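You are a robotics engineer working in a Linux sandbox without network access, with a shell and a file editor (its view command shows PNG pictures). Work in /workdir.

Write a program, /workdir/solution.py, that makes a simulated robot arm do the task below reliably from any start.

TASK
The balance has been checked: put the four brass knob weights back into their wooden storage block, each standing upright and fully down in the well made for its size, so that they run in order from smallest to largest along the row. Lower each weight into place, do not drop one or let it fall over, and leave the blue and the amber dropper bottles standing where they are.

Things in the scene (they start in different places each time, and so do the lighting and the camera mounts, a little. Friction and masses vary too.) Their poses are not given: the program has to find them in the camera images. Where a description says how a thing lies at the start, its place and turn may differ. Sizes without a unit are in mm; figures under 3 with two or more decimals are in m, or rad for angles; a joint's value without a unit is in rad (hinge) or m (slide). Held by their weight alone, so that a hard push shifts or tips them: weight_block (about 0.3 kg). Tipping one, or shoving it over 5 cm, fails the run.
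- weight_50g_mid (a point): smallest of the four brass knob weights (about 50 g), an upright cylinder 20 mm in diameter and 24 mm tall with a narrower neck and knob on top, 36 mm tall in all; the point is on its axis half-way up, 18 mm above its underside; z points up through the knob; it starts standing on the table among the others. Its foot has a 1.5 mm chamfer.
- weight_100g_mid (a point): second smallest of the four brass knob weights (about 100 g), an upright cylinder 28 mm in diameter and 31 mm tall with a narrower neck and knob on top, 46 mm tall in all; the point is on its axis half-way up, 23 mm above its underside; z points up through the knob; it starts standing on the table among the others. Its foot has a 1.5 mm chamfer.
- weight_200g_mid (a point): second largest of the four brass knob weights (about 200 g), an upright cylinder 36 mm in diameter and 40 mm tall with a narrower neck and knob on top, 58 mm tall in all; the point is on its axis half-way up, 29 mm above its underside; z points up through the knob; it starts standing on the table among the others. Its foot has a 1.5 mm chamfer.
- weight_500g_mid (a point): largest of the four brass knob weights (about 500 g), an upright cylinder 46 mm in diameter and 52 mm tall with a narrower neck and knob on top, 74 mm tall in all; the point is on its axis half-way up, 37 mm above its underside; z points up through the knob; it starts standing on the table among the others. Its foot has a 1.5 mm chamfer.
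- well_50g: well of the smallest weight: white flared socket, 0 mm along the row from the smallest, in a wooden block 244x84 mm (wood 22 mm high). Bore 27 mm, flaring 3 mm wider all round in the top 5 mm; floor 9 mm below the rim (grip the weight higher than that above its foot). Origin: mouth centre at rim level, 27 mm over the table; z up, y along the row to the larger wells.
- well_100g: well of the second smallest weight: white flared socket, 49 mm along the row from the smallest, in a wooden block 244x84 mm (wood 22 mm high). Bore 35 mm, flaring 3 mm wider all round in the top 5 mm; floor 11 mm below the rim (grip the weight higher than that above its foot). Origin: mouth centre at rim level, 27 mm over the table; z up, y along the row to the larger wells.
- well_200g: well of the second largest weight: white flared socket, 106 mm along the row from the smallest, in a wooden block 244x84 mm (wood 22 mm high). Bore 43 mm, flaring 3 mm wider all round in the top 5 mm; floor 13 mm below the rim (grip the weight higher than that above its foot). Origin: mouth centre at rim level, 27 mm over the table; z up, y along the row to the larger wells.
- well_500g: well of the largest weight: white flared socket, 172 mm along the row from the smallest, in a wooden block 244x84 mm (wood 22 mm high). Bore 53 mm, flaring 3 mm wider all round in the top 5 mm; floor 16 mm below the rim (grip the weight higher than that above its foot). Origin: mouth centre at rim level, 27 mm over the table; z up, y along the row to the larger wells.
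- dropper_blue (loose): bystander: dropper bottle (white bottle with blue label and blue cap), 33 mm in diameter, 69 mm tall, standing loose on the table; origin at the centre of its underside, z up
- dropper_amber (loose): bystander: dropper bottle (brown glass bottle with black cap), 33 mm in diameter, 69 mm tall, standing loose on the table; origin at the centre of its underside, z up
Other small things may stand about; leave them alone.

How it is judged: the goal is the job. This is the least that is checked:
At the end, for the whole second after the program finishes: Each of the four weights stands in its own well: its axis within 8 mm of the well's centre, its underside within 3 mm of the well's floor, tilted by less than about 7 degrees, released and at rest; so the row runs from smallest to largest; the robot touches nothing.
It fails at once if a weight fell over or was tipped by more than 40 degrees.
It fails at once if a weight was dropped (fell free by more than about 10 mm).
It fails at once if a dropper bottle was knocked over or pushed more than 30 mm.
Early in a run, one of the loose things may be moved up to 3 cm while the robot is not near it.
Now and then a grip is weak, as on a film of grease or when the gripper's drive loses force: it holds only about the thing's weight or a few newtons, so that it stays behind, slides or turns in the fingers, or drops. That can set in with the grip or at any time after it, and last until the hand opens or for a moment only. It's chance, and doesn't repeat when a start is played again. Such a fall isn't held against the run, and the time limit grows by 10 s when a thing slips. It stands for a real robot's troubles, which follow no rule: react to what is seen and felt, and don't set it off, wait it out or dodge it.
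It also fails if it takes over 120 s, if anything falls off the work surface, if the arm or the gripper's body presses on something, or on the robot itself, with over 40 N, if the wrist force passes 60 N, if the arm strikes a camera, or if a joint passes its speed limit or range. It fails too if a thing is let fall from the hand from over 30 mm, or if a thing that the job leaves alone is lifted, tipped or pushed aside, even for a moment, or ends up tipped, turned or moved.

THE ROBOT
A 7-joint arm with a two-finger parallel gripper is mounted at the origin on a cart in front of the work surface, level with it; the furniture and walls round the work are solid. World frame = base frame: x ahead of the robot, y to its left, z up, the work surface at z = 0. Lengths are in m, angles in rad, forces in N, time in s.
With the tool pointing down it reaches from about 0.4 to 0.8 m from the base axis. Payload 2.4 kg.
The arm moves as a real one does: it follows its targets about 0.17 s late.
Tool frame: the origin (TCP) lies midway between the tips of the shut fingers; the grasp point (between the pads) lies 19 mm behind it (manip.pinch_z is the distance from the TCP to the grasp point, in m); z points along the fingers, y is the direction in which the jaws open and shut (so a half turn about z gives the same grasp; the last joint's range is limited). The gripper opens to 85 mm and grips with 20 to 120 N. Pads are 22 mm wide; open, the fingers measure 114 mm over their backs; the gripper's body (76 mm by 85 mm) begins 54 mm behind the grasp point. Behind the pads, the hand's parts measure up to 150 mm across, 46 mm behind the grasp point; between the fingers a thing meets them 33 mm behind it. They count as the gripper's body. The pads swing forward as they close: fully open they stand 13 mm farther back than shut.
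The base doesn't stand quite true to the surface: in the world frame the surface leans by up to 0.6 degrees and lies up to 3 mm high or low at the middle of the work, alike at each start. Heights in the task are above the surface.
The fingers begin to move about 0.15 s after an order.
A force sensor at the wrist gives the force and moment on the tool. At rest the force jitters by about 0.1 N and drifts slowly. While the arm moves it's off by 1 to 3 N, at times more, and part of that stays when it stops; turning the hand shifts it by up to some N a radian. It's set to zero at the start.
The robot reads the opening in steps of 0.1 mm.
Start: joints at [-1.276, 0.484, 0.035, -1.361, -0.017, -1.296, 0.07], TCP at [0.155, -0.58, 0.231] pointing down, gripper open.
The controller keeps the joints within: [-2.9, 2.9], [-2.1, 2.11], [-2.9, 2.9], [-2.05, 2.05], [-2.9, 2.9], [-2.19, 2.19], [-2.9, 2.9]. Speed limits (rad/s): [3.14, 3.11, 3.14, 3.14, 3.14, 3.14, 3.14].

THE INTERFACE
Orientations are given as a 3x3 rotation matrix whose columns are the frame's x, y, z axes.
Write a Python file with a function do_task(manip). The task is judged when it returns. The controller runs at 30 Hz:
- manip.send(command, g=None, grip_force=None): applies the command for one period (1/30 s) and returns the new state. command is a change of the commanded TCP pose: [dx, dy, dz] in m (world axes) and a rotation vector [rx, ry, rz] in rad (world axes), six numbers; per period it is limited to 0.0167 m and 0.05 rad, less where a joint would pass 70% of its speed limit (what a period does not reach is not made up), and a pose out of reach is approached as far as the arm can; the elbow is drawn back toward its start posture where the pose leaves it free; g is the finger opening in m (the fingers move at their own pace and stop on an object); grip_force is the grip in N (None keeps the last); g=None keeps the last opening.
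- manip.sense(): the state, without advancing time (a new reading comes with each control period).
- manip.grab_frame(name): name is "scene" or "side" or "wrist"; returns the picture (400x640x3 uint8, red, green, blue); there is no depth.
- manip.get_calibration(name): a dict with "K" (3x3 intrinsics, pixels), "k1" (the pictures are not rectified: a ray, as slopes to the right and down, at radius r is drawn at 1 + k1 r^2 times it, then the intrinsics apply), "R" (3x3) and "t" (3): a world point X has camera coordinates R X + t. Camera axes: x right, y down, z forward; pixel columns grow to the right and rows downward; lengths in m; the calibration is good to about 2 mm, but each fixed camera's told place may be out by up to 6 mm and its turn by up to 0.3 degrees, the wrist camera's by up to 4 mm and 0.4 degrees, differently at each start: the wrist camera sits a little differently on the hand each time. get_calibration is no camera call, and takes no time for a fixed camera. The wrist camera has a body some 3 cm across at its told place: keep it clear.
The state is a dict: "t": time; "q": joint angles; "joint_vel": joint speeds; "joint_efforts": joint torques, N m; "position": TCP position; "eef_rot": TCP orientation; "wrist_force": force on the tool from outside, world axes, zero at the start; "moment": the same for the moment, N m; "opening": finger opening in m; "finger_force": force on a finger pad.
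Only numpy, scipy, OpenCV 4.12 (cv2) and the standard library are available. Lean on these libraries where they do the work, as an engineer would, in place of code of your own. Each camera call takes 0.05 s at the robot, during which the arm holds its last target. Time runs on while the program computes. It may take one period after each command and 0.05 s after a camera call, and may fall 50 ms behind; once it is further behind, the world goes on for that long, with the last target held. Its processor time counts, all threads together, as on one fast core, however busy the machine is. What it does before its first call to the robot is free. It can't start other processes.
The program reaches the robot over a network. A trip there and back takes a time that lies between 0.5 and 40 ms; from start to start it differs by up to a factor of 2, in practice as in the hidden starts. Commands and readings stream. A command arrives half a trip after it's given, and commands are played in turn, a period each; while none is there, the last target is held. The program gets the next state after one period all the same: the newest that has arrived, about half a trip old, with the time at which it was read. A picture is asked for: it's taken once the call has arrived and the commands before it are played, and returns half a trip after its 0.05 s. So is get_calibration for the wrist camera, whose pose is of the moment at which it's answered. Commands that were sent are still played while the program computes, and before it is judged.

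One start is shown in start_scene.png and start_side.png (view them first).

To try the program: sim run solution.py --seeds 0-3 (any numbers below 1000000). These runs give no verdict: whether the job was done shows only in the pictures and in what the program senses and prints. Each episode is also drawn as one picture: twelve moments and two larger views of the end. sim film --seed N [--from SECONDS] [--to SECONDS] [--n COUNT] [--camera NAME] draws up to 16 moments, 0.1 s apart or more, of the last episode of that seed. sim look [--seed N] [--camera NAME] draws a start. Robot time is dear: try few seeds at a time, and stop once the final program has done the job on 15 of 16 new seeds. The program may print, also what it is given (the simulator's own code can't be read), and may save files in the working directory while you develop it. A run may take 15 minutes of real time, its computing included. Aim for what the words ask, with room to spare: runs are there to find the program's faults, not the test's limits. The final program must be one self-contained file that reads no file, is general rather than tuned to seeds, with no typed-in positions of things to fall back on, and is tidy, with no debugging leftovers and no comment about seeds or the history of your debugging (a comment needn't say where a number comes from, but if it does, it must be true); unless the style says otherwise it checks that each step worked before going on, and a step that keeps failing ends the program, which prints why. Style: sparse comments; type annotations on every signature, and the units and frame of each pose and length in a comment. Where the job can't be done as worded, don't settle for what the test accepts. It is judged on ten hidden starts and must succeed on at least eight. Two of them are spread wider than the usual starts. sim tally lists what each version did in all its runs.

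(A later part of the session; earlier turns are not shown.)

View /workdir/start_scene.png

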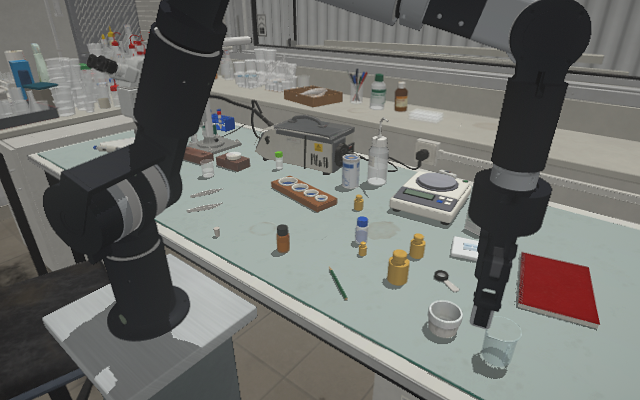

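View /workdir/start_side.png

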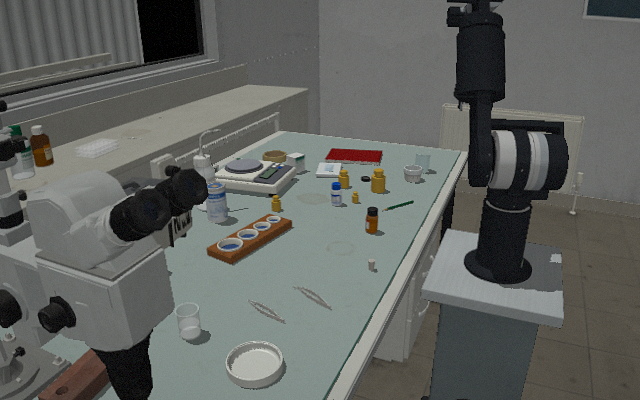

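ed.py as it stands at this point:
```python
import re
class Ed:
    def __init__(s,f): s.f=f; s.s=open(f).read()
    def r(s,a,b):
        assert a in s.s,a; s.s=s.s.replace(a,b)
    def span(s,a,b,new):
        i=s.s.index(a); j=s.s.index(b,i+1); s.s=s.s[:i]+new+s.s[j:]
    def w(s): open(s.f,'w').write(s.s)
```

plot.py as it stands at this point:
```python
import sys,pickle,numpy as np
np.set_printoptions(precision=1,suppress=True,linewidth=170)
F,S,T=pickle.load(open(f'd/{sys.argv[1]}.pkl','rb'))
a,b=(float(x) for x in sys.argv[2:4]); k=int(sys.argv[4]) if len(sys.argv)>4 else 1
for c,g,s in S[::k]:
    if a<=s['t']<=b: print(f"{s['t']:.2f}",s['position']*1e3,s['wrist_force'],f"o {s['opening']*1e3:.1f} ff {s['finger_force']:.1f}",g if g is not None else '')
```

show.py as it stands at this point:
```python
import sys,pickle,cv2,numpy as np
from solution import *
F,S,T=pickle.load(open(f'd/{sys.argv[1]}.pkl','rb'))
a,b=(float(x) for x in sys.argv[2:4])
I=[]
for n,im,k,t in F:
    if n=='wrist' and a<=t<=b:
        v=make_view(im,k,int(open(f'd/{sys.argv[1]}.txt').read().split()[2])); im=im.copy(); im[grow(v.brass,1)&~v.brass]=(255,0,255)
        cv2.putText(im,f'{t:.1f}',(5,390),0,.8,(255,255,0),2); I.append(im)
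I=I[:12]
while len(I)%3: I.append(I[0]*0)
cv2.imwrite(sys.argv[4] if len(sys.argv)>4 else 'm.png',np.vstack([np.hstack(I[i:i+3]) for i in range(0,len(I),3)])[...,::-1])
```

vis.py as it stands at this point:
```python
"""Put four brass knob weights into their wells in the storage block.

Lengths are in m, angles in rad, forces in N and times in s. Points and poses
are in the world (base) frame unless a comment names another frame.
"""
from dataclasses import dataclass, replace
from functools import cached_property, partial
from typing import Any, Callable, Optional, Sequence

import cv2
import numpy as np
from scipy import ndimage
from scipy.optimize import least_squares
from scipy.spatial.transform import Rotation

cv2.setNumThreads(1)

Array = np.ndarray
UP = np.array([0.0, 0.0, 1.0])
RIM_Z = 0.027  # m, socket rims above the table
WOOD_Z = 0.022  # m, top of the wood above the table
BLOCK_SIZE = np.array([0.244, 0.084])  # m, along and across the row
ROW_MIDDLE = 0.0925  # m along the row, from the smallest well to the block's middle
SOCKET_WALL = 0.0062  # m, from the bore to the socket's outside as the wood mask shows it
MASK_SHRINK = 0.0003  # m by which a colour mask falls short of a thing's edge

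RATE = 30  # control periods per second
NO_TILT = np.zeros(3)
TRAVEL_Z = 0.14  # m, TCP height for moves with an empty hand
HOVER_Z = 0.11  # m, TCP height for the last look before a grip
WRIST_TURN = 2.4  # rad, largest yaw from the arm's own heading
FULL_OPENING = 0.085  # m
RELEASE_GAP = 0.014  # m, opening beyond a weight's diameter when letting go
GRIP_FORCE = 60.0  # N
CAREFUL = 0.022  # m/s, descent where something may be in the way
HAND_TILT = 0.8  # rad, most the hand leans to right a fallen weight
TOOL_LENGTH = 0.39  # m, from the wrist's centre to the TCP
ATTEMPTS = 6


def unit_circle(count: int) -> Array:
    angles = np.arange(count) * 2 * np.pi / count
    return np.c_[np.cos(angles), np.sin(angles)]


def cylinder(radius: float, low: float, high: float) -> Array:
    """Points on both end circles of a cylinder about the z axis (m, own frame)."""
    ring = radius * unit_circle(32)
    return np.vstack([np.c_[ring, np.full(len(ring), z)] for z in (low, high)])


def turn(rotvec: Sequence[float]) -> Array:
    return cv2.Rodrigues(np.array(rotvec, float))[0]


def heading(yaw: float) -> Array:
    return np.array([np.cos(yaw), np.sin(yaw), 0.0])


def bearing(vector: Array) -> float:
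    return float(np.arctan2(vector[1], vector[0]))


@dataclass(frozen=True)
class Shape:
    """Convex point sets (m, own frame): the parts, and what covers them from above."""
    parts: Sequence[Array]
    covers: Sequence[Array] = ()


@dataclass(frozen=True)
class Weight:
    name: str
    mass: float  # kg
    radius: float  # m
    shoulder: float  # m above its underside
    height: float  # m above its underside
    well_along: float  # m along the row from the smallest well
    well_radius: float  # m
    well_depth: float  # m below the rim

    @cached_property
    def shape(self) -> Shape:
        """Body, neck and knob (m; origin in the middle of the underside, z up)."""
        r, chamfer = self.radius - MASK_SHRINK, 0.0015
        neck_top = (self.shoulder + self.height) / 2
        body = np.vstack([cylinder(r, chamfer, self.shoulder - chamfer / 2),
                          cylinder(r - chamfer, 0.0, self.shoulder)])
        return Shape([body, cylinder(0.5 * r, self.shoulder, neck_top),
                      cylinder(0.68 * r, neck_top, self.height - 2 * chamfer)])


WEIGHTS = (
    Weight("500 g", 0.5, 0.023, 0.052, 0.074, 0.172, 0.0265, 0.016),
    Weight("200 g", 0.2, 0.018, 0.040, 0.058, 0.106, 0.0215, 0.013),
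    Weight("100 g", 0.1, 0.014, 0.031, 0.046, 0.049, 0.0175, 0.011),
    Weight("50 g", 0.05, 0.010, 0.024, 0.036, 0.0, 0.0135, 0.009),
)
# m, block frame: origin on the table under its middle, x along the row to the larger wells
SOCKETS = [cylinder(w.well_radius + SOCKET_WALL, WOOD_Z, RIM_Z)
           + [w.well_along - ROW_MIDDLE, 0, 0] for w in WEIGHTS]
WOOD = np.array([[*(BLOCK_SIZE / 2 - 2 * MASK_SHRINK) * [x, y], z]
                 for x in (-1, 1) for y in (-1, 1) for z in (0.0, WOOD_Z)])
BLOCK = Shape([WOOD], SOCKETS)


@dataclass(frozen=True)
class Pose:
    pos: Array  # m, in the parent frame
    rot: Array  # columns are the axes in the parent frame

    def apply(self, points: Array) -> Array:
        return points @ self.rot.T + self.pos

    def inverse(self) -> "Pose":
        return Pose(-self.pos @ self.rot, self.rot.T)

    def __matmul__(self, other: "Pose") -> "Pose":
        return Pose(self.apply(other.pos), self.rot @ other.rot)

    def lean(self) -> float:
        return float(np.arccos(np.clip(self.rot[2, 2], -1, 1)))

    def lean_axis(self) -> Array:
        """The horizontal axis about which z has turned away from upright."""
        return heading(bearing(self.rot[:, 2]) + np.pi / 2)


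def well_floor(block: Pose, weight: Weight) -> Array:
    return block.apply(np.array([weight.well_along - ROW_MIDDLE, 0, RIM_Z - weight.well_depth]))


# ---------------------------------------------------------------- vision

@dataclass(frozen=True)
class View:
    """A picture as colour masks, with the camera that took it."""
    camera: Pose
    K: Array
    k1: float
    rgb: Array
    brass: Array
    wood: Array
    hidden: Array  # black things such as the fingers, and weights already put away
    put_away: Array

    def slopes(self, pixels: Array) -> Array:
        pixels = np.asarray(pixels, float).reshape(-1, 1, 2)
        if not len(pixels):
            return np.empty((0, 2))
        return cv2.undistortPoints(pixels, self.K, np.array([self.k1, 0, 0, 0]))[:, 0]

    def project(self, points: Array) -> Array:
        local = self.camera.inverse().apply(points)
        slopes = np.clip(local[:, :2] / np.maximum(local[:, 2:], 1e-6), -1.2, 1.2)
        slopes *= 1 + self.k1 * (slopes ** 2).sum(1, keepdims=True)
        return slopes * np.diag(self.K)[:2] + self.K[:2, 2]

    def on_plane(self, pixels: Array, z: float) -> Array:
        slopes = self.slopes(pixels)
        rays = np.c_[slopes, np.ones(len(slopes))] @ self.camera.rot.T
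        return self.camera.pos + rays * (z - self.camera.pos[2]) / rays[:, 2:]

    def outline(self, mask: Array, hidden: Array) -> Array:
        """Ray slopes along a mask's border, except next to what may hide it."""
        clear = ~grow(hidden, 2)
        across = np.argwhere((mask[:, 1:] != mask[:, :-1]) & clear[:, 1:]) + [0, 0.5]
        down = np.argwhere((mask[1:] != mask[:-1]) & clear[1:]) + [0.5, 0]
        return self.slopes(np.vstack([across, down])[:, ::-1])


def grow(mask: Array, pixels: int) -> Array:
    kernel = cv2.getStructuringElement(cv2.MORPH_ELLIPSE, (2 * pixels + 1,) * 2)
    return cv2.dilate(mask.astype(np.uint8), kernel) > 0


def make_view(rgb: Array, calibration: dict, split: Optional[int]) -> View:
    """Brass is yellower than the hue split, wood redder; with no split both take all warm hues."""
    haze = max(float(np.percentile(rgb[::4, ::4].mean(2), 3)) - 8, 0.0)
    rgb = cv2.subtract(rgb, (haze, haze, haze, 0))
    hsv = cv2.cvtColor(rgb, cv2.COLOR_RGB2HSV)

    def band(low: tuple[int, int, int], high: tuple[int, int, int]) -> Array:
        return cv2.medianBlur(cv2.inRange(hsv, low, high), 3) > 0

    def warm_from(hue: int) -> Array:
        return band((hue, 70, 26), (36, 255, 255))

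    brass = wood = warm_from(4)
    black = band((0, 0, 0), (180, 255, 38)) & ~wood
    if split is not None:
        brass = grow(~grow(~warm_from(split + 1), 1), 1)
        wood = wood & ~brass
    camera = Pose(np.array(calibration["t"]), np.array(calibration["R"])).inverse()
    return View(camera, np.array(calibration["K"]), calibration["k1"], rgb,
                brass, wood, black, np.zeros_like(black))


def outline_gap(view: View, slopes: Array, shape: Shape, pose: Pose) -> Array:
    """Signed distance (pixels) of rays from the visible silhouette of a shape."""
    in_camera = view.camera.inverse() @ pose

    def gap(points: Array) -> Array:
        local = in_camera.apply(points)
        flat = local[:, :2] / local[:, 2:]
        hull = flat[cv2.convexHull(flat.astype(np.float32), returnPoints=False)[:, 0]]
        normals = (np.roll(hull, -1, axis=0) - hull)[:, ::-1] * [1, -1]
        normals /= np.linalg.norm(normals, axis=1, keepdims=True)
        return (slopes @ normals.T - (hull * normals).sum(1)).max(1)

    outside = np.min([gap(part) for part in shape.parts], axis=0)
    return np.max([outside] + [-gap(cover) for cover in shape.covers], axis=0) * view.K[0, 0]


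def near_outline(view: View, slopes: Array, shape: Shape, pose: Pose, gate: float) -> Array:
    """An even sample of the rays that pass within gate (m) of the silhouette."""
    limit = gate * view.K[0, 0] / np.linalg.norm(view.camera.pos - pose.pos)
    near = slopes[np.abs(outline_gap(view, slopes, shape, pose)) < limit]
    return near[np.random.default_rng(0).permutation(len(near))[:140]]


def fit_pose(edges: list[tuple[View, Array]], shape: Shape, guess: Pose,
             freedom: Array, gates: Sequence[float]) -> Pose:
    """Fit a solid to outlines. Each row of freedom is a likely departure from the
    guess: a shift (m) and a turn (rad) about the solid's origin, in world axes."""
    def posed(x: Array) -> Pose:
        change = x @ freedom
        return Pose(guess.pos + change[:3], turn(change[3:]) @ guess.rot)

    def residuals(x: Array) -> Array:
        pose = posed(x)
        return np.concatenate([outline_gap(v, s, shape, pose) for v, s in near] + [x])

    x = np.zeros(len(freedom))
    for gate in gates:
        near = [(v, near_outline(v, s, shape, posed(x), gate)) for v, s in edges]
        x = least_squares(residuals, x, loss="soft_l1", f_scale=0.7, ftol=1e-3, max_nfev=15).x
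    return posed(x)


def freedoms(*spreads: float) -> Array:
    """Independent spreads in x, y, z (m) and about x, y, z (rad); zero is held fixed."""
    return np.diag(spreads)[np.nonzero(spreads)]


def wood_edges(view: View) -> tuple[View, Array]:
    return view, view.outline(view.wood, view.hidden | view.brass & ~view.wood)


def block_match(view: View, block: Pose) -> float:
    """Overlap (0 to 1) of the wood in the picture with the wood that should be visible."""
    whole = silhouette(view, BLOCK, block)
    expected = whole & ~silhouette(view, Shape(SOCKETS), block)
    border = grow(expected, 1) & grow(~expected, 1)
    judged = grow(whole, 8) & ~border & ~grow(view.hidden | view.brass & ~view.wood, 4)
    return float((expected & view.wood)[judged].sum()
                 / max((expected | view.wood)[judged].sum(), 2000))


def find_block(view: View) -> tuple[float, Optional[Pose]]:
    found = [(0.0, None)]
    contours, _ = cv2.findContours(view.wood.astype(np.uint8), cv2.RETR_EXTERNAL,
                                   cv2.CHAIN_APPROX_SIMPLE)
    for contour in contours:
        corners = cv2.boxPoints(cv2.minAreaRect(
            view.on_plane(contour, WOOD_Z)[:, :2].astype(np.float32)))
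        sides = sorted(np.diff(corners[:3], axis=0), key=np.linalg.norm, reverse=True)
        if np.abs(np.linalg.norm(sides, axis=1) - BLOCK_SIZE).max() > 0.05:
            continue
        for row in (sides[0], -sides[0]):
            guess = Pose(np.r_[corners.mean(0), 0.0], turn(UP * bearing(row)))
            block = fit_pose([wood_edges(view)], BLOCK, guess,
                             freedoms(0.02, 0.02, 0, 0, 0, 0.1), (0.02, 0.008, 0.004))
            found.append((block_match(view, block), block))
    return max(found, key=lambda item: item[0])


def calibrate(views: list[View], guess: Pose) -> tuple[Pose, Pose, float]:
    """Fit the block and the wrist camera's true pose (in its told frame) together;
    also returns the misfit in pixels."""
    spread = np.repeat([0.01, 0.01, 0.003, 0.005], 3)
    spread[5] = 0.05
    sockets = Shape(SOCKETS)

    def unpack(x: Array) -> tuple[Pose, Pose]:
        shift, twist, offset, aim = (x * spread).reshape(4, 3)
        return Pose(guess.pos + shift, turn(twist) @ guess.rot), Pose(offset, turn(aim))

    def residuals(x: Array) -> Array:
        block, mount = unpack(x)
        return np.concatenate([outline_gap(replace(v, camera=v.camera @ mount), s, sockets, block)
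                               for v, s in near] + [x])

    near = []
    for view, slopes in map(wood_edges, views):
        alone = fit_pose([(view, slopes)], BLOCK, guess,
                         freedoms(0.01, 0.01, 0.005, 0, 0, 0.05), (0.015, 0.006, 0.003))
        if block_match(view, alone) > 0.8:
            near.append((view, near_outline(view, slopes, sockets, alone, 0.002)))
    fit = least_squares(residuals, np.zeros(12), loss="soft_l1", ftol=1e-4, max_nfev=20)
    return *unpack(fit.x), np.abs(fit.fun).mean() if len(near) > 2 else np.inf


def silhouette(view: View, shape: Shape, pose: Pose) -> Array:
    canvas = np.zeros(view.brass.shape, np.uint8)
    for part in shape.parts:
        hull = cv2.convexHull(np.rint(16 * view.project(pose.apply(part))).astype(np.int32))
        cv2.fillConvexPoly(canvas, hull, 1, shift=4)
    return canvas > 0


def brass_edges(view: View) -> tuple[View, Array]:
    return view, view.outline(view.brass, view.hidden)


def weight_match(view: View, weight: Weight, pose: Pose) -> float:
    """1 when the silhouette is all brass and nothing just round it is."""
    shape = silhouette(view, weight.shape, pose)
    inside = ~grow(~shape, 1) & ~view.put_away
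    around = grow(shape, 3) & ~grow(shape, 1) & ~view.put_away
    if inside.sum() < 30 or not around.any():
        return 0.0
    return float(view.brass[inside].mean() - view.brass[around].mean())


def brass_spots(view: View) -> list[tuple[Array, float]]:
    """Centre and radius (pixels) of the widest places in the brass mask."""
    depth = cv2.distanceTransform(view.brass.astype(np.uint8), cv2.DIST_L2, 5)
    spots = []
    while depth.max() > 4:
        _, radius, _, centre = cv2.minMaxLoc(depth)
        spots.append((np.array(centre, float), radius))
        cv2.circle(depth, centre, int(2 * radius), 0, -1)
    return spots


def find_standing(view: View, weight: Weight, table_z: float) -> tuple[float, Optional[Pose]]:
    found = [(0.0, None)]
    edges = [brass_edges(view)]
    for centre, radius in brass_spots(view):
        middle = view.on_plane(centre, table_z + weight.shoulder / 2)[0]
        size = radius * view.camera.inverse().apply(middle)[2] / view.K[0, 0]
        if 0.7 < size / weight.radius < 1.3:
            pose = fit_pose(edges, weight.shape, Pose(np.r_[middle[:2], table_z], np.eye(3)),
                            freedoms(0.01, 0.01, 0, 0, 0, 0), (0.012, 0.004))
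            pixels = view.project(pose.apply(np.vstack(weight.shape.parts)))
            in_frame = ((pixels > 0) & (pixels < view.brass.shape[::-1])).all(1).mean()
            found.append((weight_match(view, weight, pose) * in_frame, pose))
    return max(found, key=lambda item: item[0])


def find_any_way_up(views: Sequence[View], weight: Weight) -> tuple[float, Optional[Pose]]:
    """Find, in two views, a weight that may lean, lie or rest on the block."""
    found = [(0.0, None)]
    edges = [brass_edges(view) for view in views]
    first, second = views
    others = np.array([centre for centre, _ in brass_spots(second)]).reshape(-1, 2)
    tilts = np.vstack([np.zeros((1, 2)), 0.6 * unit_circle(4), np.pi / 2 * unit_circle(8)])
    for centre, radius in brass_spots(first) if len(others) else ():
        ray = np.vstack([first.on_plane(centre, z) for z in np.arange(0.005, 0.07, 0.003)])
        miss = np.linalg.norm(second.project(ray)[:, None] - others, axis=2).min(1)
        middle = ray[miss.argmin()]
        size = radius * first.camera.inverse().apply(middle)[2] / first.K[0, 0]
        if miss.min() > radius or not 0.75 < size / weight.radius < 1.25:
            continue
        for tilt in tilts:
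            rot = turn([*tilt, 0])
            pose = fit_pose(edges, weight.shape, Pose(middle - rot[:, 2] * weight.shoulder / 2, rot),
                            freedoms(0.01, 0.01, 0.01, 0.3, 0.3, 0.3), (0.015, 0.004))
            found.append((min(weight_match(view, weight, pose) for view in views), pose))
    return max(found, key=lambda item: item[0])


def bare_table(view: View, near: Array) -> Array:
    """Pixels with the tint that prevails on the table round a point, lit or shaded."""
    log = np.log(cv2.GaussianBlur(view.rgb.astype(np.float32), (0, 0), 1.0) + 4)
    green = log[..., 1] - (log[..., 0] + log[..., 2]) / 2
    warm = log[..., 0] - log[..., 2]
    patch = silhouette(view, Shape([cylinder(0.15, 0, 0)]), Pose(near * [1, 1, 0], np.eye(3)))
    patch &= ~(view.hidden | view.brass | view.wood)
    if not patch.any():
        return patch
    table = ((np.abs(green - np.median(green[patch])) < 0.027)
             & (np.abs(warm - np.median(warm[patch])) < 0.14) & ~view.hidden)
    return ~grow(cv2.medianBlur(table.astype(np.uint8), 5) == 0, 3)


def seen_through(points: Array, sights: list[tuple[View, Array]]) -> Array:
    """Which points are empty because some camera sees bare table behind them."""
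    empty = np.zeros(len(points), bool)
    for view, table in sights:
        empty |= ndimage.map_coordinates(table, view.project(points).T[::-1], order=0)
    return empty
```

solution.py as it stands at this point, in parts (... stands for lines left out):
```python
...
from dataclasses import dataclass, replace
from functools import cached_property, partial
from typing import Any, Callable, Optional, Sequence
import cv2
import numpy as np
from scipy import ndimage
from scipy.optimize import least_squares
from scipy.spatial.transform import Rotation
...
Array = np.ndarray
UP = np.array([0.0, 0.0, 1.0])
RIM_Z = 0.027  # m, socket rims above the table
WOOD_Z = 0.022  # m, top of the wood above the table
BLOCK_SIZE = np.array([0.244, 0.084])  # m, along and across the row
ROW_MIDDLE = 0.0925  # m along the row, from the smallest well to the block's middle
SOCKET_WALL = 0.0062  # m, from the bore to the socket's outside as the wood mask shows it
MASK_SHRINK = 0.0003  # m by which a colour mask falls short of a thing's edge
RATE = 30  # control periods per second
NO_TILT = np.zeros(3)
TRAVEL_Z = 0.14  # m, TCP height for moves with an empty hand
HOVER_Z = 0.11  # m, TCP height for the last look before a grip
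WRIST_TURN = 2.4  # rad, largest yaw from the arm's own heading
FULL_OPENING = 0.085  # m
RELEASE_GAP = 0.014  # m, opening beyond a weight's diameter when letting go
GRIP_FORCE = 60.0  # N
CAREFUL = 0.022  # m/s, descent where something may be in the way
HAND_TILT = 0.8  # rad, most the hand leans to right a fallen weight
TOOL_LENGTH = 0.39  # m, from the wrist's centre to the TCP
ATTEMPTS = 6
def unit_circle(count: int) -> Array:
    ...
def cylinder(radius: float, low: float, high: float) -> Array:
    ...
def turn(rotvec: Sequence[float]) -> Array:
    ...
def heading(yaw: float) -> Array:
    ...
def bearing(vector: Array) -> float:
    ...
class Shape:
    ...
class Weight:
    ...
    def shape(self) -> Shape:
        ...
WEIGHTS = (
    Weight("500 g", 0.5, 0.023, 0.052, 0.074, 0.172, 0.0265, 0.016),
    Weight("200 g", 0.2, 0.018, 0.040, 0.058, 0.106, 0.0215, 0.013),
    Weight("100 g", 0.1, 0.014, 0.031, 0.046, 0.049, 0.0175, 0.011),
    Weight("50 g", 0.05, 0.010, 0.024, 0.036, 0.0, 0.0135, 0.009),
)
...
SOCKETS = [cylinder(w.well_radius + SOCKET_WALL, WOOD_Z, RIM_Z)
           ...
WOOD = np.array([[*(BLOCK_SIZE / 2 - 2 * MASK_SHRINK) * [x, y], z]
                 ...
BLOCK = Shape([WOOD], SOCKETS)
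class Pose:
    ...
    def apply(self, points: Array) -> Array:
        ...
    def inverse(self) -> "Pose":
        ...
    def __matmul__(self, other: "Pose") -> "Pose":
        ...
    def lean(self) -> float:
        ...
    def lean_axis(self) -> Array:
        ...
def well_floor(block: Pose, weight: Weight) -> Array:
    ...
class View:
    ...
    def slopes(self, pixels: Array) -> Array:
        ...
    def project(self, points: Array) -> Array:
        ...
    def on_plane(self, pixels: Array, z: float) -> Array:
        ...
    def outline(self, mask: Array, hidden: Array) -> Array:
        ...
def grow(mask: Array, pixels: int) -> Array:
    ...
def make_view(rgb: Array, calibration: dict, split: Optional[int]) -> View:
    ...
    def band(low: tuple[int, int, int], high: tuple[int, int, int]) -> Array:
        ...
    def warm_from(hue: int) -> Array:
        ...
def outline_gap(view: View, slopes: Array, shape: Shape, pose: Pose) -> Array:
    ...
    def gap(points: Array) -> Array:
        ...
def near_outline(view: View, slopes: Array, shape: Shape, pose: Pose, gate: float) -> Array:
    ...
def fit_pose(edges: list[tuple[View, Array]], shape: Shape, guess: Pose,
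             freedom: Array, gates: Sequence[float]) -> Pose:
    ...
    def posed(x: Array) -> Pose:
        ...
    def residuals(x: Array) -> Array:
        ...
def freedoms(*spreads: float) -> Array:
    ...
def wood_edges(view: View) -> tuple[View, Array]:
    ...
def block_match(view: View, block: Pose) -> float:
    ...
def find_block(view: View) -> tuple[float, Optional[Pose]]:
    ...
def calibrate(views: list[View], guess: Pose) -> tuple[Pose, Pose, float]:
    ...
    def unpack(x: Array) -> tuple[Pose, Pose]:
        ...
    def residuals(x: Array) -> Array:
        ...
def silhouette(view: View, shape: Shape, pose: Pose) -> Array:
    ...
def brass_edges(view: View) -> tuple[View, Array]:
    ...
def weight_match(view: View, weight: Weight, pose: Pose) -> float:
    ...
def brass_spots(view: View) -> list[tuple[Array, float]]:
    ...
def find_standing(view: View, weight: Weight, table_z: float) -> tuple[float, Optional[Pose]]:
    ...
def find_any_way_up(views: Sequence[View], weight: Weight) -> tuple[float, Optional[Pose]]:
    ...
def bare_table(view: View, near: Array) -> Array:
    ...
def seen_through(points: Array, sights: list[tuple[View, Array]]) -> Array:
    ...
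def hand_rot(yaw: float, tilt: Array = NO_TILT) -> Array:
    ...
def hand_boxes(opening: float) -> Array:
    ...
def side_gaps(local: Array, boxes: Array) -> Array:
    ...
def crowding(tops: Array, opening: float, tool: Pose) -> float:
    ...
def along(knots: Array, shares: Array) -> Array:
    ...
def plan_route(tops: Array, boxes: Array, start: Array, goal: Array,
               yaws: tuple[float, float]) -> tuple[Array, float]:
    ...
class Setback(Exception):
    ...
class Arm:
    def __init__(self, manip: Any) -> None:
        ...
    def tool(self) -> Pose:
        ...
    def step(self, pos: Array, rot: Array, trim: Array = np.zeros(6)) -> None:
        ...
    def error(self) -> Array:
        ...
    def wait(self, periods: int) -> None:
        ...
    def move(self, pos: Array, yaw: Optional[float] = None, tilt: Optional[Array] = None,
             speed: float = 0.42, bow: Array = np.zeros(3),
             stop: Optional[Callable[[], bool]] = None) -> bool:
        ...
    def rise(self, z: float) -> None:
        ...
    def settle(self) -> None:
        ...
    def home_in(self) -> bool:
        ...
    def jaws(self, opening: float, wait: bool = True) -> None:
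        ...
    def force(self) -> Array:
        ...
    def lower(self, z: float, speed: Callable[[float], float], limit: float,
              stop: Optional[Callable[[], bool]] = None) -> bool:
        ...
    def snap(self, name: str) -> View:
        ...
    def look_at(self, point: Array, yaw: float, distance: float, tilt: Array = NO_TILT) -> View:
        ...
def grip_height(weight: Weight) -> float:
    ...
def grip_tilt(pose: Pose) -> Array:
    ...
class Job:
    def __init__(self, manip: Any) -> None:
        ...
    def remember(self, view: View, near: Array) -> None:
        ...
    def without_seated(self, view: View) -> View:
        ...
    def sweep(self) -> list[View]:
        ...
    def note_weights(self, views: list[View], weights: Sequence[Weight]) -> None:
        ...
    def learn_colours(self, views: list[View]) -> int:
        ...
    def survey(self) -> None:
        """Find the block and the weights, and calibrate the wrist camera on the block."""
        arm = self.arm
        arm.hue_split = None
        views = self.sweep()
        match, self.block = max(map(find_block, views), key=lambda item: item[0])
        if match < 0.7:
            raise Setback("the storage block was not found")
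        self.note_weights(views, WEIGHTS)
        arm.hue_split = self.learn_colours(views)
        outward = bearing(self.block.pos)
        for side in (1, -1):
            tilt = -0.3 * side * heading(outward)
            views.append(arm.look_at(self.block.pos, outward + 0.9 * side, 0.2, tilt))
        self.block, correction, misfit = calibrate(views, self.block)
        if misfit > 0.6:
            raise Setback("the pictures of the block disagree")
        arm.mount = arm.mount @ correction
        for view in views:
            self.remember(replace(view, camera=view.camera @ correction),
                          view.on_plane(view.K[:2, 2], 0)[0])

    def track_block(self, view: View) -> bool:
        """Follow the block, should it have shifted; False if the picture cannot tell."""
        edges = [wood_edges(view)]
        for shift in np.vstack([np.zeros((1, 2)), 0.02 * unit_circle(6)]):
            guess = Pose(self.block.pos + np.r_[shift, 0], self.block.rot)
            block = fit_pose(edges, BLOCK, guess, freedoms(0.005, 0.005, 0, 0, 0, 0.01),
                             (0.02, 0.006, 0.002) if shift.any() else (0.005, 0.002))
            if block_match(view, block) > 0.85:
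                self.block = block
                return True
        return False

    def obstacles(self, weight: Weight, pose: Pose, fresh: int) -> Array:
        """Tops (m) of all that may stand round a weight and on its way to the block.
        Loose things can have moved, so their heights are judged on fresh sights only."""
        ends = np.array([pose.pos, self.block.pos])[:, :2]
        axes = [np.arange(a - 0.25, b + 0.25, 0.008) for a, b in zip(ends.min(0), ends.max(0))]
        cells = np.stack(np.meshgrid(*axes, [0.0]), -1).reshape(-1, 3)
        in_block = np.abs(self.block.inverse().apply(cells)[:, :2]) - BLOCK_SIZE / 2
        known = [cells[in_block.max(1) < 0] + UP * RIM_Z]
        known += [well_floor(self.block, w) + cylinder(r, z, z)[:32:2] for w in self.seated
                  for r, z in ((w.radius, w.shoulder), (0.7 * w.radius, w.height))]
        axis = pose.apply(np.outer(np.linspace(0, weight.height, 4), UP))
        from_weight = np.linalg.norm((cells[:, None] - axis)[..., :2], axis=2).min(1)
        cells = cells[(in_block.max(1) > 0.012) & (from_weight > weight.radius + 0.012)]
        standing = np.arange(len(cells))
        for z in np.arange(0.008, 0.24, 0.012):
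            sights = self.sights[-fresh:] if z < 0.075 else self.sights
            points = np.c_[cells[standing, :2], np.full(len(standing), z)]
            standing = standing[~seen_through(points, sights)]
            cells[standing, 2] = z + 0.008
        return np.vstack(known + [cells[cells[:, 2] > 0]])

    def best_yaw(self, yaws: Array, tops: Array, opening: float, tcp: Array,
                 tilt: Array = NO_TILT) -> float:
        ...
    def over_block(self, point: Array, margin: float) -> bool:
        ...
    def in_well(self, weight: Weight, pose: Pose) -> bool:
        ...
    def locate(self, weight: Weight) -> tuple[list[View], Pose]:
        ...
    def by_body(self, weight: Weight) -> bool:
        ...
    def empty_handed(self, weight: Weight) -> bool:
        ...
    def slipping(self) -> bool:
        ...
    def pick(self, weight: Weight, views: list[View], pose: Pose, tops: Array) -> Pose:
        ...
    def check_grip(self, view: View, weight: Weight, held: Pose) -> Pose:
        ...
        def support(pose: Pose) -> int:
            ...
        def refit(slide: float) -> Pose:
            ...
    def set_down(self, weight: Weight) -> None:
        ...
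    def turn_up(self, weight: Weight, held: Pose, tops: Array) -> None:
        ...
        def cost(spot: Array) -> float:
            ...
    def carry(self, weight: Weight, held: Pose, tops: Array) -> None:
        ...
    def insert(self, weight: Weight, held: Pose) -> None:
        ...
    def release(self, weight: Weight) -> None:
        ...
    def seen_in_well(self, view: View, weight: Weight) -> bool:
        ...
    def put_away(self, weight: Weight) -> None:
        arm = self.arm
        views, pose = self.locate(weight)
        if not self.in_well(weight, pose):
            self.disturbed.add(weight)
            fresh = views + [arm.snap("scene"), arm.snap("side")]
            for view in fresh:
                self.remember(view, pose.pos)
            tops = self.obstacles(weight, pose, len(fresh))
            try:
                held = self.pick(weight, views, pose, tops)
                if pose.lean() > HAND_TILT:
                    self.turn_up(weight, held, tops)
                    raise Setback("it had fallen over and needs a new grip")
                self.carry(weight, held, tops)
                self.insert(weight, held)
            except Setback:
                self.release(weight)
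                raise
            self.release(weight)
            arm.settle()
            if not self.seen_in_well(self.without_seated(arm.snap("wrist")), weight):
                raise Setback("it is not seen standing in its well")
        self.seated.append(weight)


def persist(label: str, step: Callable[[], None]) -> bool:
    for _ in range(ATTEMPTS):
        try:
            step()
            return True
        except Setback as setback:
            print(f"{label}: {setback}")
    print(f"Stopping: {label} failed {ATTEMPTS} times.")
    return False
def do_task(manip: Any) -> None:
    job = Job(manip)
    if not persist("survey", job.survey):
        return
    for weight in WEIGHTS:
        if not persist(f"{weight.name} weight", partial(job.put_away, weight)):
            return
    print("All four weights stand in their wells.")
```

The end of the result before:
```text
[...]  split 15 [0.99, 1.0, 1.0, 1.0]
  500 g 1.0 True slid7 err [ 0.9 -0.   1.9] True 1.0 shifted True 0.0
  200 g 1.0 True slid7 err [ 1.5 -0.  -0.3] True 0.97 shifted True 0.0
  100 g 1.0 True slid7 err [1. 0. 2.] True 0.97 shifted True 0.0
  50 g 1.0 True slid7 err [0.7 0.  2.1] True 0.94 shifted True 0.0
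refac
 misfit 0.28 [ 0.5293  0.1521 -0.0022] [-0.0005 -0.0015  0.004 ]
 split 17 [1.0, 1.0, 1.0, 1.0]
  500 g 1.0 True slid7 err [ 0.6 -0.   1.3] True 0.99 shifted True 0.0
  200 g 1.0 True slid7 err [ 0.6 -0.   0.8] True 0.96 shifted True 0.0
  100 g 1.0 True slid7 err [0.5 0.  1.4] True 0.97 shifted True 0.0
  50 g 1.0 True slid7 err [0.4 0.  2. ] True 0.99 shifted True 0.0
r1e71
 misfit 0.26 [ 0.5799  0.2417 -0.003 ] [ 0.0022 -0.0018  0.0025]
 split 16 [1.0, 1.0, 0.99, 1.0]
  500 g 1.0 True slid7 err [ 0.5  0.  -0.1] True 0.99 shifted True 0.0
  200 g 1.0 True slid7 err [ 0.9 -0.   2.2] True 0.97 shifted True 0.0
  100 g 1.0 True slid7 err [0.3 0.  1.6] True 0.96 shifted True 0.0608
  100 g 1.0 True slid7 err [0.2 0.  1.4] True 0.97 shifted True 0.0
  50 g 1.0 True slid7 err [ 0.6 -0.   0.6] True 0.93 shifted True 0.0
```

```bash
cd /workdir; python3 - <<'E'
from ed import Ed
e=Ed('vis.py')
e.r('SOCKET_WALL = 0.0062','SOCKET_WALL = 0.006'); e.r(" as the wood mask shows it","")
e.r('''    spread = np.repeat([0.01, 0.01, 0.003, 0.005], 3)
    spread[5] = 0.05
''','''    spread = np.array([[0.01, 0.01, 0.01], [0.008, 0.008, 0.05],  # block: m, rad
                       [0.003, 0.003, 0.003], [0.005, 0.005, 0.012]])  # camera: m, rad
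''')
e.r('(x * spread).reshape(4, 3)','x.reshape(4, 3) * spread')
e.r('grow(whole, 8)','grow(whole, 14)')
e.w()
e=Ed('act.py')
e.span('        self.block, correction, misfit','        arm.mount = arm','''        # A view from well to one side tells the camera's roll from the block's yaw.
        aside = self.block.pos + 0.16 * heading(outward - np.pi / 2)
        views.append(arm.look_at(aside, outward - 0.4, 0.24))
        match, latest = max(map(find_block, views[-3:]), key=lambda item: item[0])
        for stale in range(3):
            self.block, correction, misfit = calibrate(views[stale:], latest or self.block)
            if misfit < 0.45:
                break
        else:
            raise Setback("the pictures of the block disagree")
''')
e.r('match, latest = max','_, latest = max')
e.span('        edges = [wood_edges(view)]','    def obstacles','''        def refit(shift: Array, gates: Sequence[float]) -> tuple[float, Pose]:
            guess = Pose(self.block.pos + np.r_[shift, 0], self.block.rot)
            pose = fit_pose(edges, BLOCK, guess, freedoms(0.005, 0.005, 0, 0, 0, 0.01), gates)
            plausible = np.linalg.norm(pose.pos - self.block.pos) < 0.04
            return block_match(view, pose) * plausible, pose

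        edges = [wood_edges(view)]
        fits = [refit(np.zeros(2), (0.005, 0.002))]
        if fits[0][0] < 0.92:
            fits += [refit(shift, (0.02, 0.006, 0.002)) for shift in 0.02 * unit_circle(6)]
        match, block = max(fits, key=lambda item: item[0])
        if match > 0.85:
            self.block = block
        return match > 0.85

''')
e.r('''        self.seated.append(weight)

''','''        self.seated.append(weight)

    def inspect(self) -> list[Weight]:
        """Look at the row from its side; returns the weights not standing in their wells."""
        yaws = bearing(self.block.rot[:, 1]) + np.pi * np.arange(-1, 2)
        yaw = yaws[np.abs(yaws - (self.arm.yaw + bearing(self.block.pos)) / 2).argmin()]
        view = self.arm.look_at(self.block.pos + 0.06 * heading(yaw), yaw, 0.17)
        self.track_block(view)
        self.seated = [weight for weight in self.seated if self.seen_in_well(view, weight)]
        return [weight for weight in WEIGHTS if weight not in self.seated]

''')
e.s=e.s[:e.s.index('    for weight in WEIGHTS:\n        if not persist')]+'''    remaining = WEIGHTS
    for _ in range(2):
        for weight in remaining:
            if not persist(f"{weight.name} weight", partial(job.put_away, weight)):
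                return
        remaining = job.inspect()
        if not remaining:
            print("All four weights stand in their wells.")
            return
    print("Stopping: not seen in their wells:", ", ".join(weight.name for weight in remaining))
'''
e.w()
E
cat > inj.py <<'E'

_carry=Job.carry; _do2=do_task
def carry(self,w,held,tops):
    f=PLAN.pop(w.name,None); arm=self.arm
    if f is None: return _carry(self,w,held,tops)
    if f[0]=='lay':
        arm.rise(.12); p=np.array(f[2]); arm.move(np.r_[p,.12],f[1]); arm.move(arm.pos,tilt=f[3]*.75*heading(f[1]+np.pi/2)); self.set_down(w); arm.jaws(.085); arm.wait(20)
        raise Setback('INJECTED topple')
    a=arm.pos.copy(); b=well_floor(self.block,w); send=REC.m.send; n=[0]; rs=REC.send
    def s(c,g=None,fo=None):
        if n[0]<5 and (n[0] or np.linalg.norm((arm.pos-b)[:2])<f[1]):
            n[0]+=1; g=2*w.radius+.003 if n[0]<5 else 0.
        return rs(c,g,fo)
    REC.send=s
    return _carry(self,w,held,tops)
Job.carry=carry
def do_task(m):
    global PLAN
    PLAN=dict(PLAN0); _do2(m)
E
sh mk.sh; rm d/*.txt; L(){ cat $(ls -t d/*.txt|head -1) | cut -c1-150 | grep -v -e plan_route -e best_yaw; }
(cat dev.py inj.py; echo "PLAN0={'200 g':('drop',.2),'50 g':('drop',.03)}") > dev2.py; sim run dev2.py --seeds 1; L
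(cat dev.py inj.py; echo "PLAN0={'100 g':('lay',-1.3,(.58,-.02),1)}") > dev2.py; sim run dev2.py --seeds 3; L
```

```text
seed 1: stopped at 140.01 s: out of time (140.01 s, 8.76 s of it while the program computed)
  peaks (forces smoothed over 0.04 s; joint_speed as a share of its limit): {'wrist_N': 27.98, 'joint_speed': 0.66}
  printed:
    200 g weight: the grip gave way
    200 g weight: it had fallen over and needs a new grip
    200 g weight: it had fallen over and needs a new grip
    50 g weight: it slipped from the fingers
    50 g weight: the hand cannot lean far enough for it
    50 g weight: the hand cannot lean far enough for it
    50 g weight: the hand cannot lean far enough for it
    d/rf9a0
seed 1 drawn, picture: /workdir/pics/film_16_1.png
1 run
   4.6 learn_colours 14 [('500 g', array([ 0.6277, -0.2172])), ('200 g', array([ 0.7009, -0.0501])), ('100 g', array([ 0.5144, -0.3354])), ('50 g', ar
  11.8 calibrate block [ 0.6074  0.1304 -0.0016] [-0.004   0.0046] -1.89 mount [ 0.0031 -0.002   0.0008] [[-0.0003 -0.0024  0.0185]] misfit 0.25
  14.1 locate 500 g [ 0.628  -0.2216 -0.0016] lean 0.00
  16.9 lower False above goal -0.4
  17.4 pick held [-0.0005 -0.      0.0274] at [ 0.6285 -0.2216  0.0001] open 0.0443
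  20.6 check_grip same
  20.6 track_block [ 0.6076  0.1301 -0.0016] sup 0.99
  22.7 lower True above goal 7.2
  26.4 locate 200 g [ 0.7043 -0.0565 -0.0016] lean 0.00
  30.4 lower False above goal 0.9
  30.8 pick held [-0.0004  0.      0.0172] at [ 0.7046 -0.0562  0.0005] open 0.0340
  32.5 lower True above goal 115.2
  36.0 locate 200 g [ 0.7144 -0.073   0.0152] lean 1.50
  40.9 lower False above goal 0.9
  41.4 pick held [-0.0173  0.0004  0.0032] at [ 0.7141 -0.0726  0.0164] open 0.0315
  45.7 lower True above goal 11.1
  50.8 locate 200 g [0.4296 0.0985 0.0212] lean 1.63
  57.8 lower False above goal -0.2
  58.3 pick held [ 0.0105 -0.0006  0.0133] at [0.4297 0.0985 0.0211] open 0.0325
  63.4 lower True above goal 3.8
  68.2 locate 200 g [0.434  0.0763 0.0002] lean 0.01
  72.1 lower False above goal 0.2
  72.5 pick held [-0.0004  0.0002  0.0167] at [0.434  0.0764 0.0008] open 0.0343
  75.3 check_grip same
  75.3 track_block [ 0.6076  0.1302 -0.0016] sup 0.99
  77.7 lower True above goal 6.9
  81.7 locate 100 g [ 0.513  -0.3373 -0.0016] lean 0.00
  85.8 lower False above goal 0.9
  86.2 pick held [-0.0001 -0.      0.0147] at [ 0.5137 -0.3371  0.0031] open 0.0255
  92.1 check_grip same
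  92.1 track_block [ 0.6075  0.1304 -0.0016] sup 0.98
  94.1 lower True above goal 8.6
  98.2 locate 50 g [ 0.4255 -0.2439 -0.0016] lean 0.00
 102.2 lower False above goal 0.7
 102.7 pick held [-0.0004  0.0003  0.0132] at [ 0.4262 -0.2434  0.0029] open 0.0168
 111.0 locate 50 g [0.6367 0.2191 0.0211] lean 0.71
 120.7 locate 50 g [0.6364 0.2189 0.0214] lean 0.73
 131.8 locate 50 g [0.6365 0.219  0.0211] lean 0.72
seed 3: ran (102.26 s, 5.08 s of it while the program computed)
  peaks (forces smoothed over 0.04 s; joint_speed as a share of its limit): {'wrist_N': 17.24, 'joint_speed': 0.53}
  printed:
    100 g weight: INJECTED topple
    100 g weight: it had fallen over and needs a new grip
    All four weights stand in their wells.
    d/rd8f4
seed 3 drawn, picture: /workdir/pics/film_17_3.png
1 run
   4.6 learn_colours 16 [('500 g', array([ 0.5434, -0.0892])), ('200 g', array([ 0.6241, -0.2489])), ('100 g', array([ 0.4489, -0.0196])), ('50 g', ar
  11.7 calibrate block [ 0.5787  0.2202 -0.0012] [ 0.0024 -0.0017] 2.09 mount [ 0.0002 -0.0002  0.0025] [[ 0.0008 -0.0012  0.0167]] misfit 0.25
  13.8 locate 500 g [ 0.5448 -0.0904 -0.0012] lean 0.00
  17.4 lower False above goal 0.9
  17.8 pick held [-0.0004  0.0002  0.0287] at [ 0.5453 -0.0903  0.0016] open 0.0442
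  21.1 check_grip same
  21.1 track_block [ 0.578   0.2203 -0.0012] sup 0.99
  23.3 lower True above goal 7.9
  27.3 locate 200 g [ 0.6226 -0.2495 -0.0012] lean 0.00
  30.9 lower False above goal 0.4
  31.3 pick held [-0.0005  0.0003  0.0171] at [ 0.6228 -0.25    0.0008] open 0.0340
  35.1 check_grip same
  35.1 track_block [ 0.5783  0.2208 -0.0012] sup 0.97
  37.1 lower True above goal 7.3
  40.1 locate 100 g [ 0.447  -0.017  -0.0012] lean 0.00
  44.1 lower False above goal 1.0
  44.5 pick held [-0.0001 -0.0001  0.0155] at [ 0.4475 -0.0175  0.001 ] open 0.0256
  49.6 lower True above goal 9.9
  55.8 locate 100 g [ 0.581  -0.022   0.0158] lean 1.61
  63.3 lower False above goal -0.0
  63.8 pick held [-0.0091  0.0002  0.012 ] at [ 0.5806 -0.0224  0.014 ] open 0.0251
  68.7 lower True above goal 5.6
  73.6 locate 100 g [0.5    0.0263 0.001 ] lean 0.01
  78.2 lower False above goal 0.9
  78.6 pick held [ 0.     -0.      0.0153] at [0.5    0.0258 0.0001] open 0.0257
  81.5 check_grip same
  81.5 track_block [ 0.5786  0.2202 -0.0012] sup 0.97
  83.4 lower True above goal 6.3
  87.7 locate 50 g [ 0.4704 -0.1966 -0.0012] lean 0.00
  91.2 lower False above goal 0.2
  91.7 pick held [-0.0001 -0.0002  0.0128] at [ 0.471  -0.1975  0.0034] open 0.0166
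  94.9 check_grip same
  94.9 track_block [ 0.5782  0.2206 -0.0012] sup 0.97
  96.5 lower True above goal 8.9
 100.5 track_block [ 0.5787  0.22   -0.0012] sup 0.98
```

```bash
cd /workdir; python3 plot.py rf9a0 31.3 33 2; sim film --seed 1 --from 31.5 --to 64 --n 16 --camera scene;  python3 show.py rf9a0 102 125; python3 - <<'E'
import pickle,numpy as np
np.set_printoptions(precision=2,suppress=True)
F,S,T=pickle.load(open('d/rf9a0.pkl','rb'))
for c,g,s in S[::12]:
    if 112<s['t']<119: print(round(s['t'],1),s['q'],s['position'])
E
grep plan d/rf9a0.txt
```

View /workdir/m.png

View /workdir/pics/film_17_3.png

```text
31.34 [703. -56.  33.] [ 1.4  5.7 -2.1] o 34.0 ff 59.9 
31.41 [703.9 -56.1  41.3] [ 1.7  5.6 -1. ] o 34.0 ff 59.9 
31.48 [704.5 -56.2  49.7] [ 2.2  6.1 -1.8] o 34.0 ff 59.9 
31.54 [704.8 -56.2  57.7] [ 2.3  6.  -2.2] o 34.0 ff 59.9 
31.61 [704.8 -56.2  65.6] [ 1.9  5.7 -2.4] o 34.0 ff 59.9 
31.68 [704.8 -56.1  73.4] [ 2.   5.6 -3.1] o 34.0 ff 59.9 
31.74 [704.8 -56.1  81.1] [ 1.4  5.2 -1.4] o 34.0 ff 59.9 
31.81 [704.8 -56.1  89. ] [ 1.1  5.5 -2.1] o 34.0 ff 59.9 
31.88 [704.8 -56.1  96.8] [ 1.7  5.9 -1.7] o 34.0 ff 59.9 
31.94 [704.9 -56.1 104.6] [ 1.5  6.4 -2.2] o 34.0 ff 59.9 
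32.01 [705.  -56.2 111.9] [ 1.4  5.4 -1.9] o 34.0 ff 59.9 
32.08 [705.1 -56.2 118.2] [ 1.5  5.8 -2.5] o 34.0 ff 59.9 
32.14 [705.2 -56.2 122.7] [ 2.   5.7 -2.1] o 34.0 ff 59.9 
32.21 [705.1 -56.2 125.2] [ 1.4  5.6 -1.5] o 34.0 ff 59.9 
32.27 [704.8 -56.1 126.3] [ 1.8  5.4 -1.2] o 35.3 ff 17.3 0.039
32.34 [704.8 -55.8 127.1] [ 2.8  6.  -2.9] o 34.0 ff 43.1 0.039
32.41 [704.  -55.2 127.7] [ 1.8  6.3 -2. ] o 33.5 ff 62.1 0.0
32.48 [703.1 -54.8 127.9] [1.5 5.9 0.4] o 38.8 ff 0.0 
32.54 [702.9 -54.5 127.7] [1.7 6.  0.6] o 39.0 ff 0.0 
32.61 [702.5 -54.3 126.6] [ 1.7  5.6 -0.2] o 30.7 ff 0.0 
32.67 [702.2 -53.9 126.5] [ 1.6  5.8 -0. ] o 20.7 ff 0.0 
32.74 [702.4 -53.6 127.1] [1.7 5.5 0.5] o 19.3 ff 0.0 
32.81 [702.6 -53.3 127.6] [1.9 6.  0.4] o 29.1 ff 0.0 
32.88 [702.5 -53.1 127.9] [1.6 5.9 0.6] o 38.9 ff 0.0 
32.94 [702.5 -52.8 128. ] [1.9 6.  0.6] o 48.6 ff 0.0 
picture: /workdir/pics/part_0_1.png
112.6 [ 0.06  0.65  0.14 -1.25  0.23 -1.31 -0.28] [0.62 0.15 0.17]
113.0 [ 0.25  0.69  0.14 -1.24 -0.01 -1.22 -0.36] [0.64 0.21 0.14]
113.4 [ 0.31  0.72  0.13 -1.22 -0.09 -1.2  -0.38] [0.64 0.22 0.13]
113.9 [ 0.32  0.73  0.12 -1.21 -0.09 -1.21 -0.38] [0.64 0.23 0.13]
114.3 [ 0.38  0.96  0.15 -0.85 -0.23 -1.62 -0.33] [0.64 0.23 0.12]
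114.7 [ 0.41  1.32  0.49 -0.27 -0.68 -2.15 -0.37] [0.64 0.23 0.1 ]
115.1 [ 0.38  1.31  0.67 -0.29 -0.84 -2.19 -0.34] [0.64 0.23 0.11]
115.5 [ 0.38  1.31  0.61 -0.32 -0.78 -2.19 -0.34] [0.63 0.22 0.1 ]
115.9 [ 0.41  1.31  0.47 -0.33 -0.67 -2.19 -0.34] [0.63 0.22 0.1 ]
116.3 [ 0.41  1.31  0.46 -0.33 -0.67 -2.19 -0.34] [0.62 0.22 0.1 ]
116.7 [ 0.41  1.32  0.46 -0.33 -0.67 -2.19 -0.34] [0.62 0.22 0.1 ]
117.1 [ 0.42  1.28  0.4  -0.36 -0.6  -2.19 -0.35] [0.62 0.21 0.12]
117.5 [ 0.42  1.2   0.29 -0.48 -0.48 -2.11 -0.33] [0.62 0.21 0.13]
117.9 [ 0.32  0.72  0.18 -1.16 -0.21 -1.5  -0.34] [0.6  0.19 0.17]
118.3 [ 0.26  0.52  0.13 -1.42 -0.08 -1.2  -0.42] [0.58 0.18 0.19]
118.7 [ 0.27  0.52  0.12 -1.43 -0.06 -1.18 -0.43] [0.59 0.18 0.18]
  17.4 plan_route (array([0., 0., 0.]), np.float64(0.08299999999999999)) yaws [-0.1824  1.2474]
  30.8 plan_route (array([-0.0707,  0.0707,  0.    ]), np.float64(0.1276573459929486)) yaws [-0.0714  1.2469]
  72.5 plan_route (array([0., 0., 0.]), np.float64(0.10565734599294857)) yaws [0.1867 1.2469]
  86.2 plan_route (array([0.2121, 0.2121, 0.    ]), np.float64(0.087)) yaws [-0.5777  1.2471]
 102.7 plan_route (array([-0.1,  0. ,  0. ]), np.float64(0.10400000000000001)) yaws [-0.3772  1.2471]
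 106.3 plan_route (array([0., 0., 0.]), np.float64(0.10400000000000001)) yaws [1.2457 1.2471]
```

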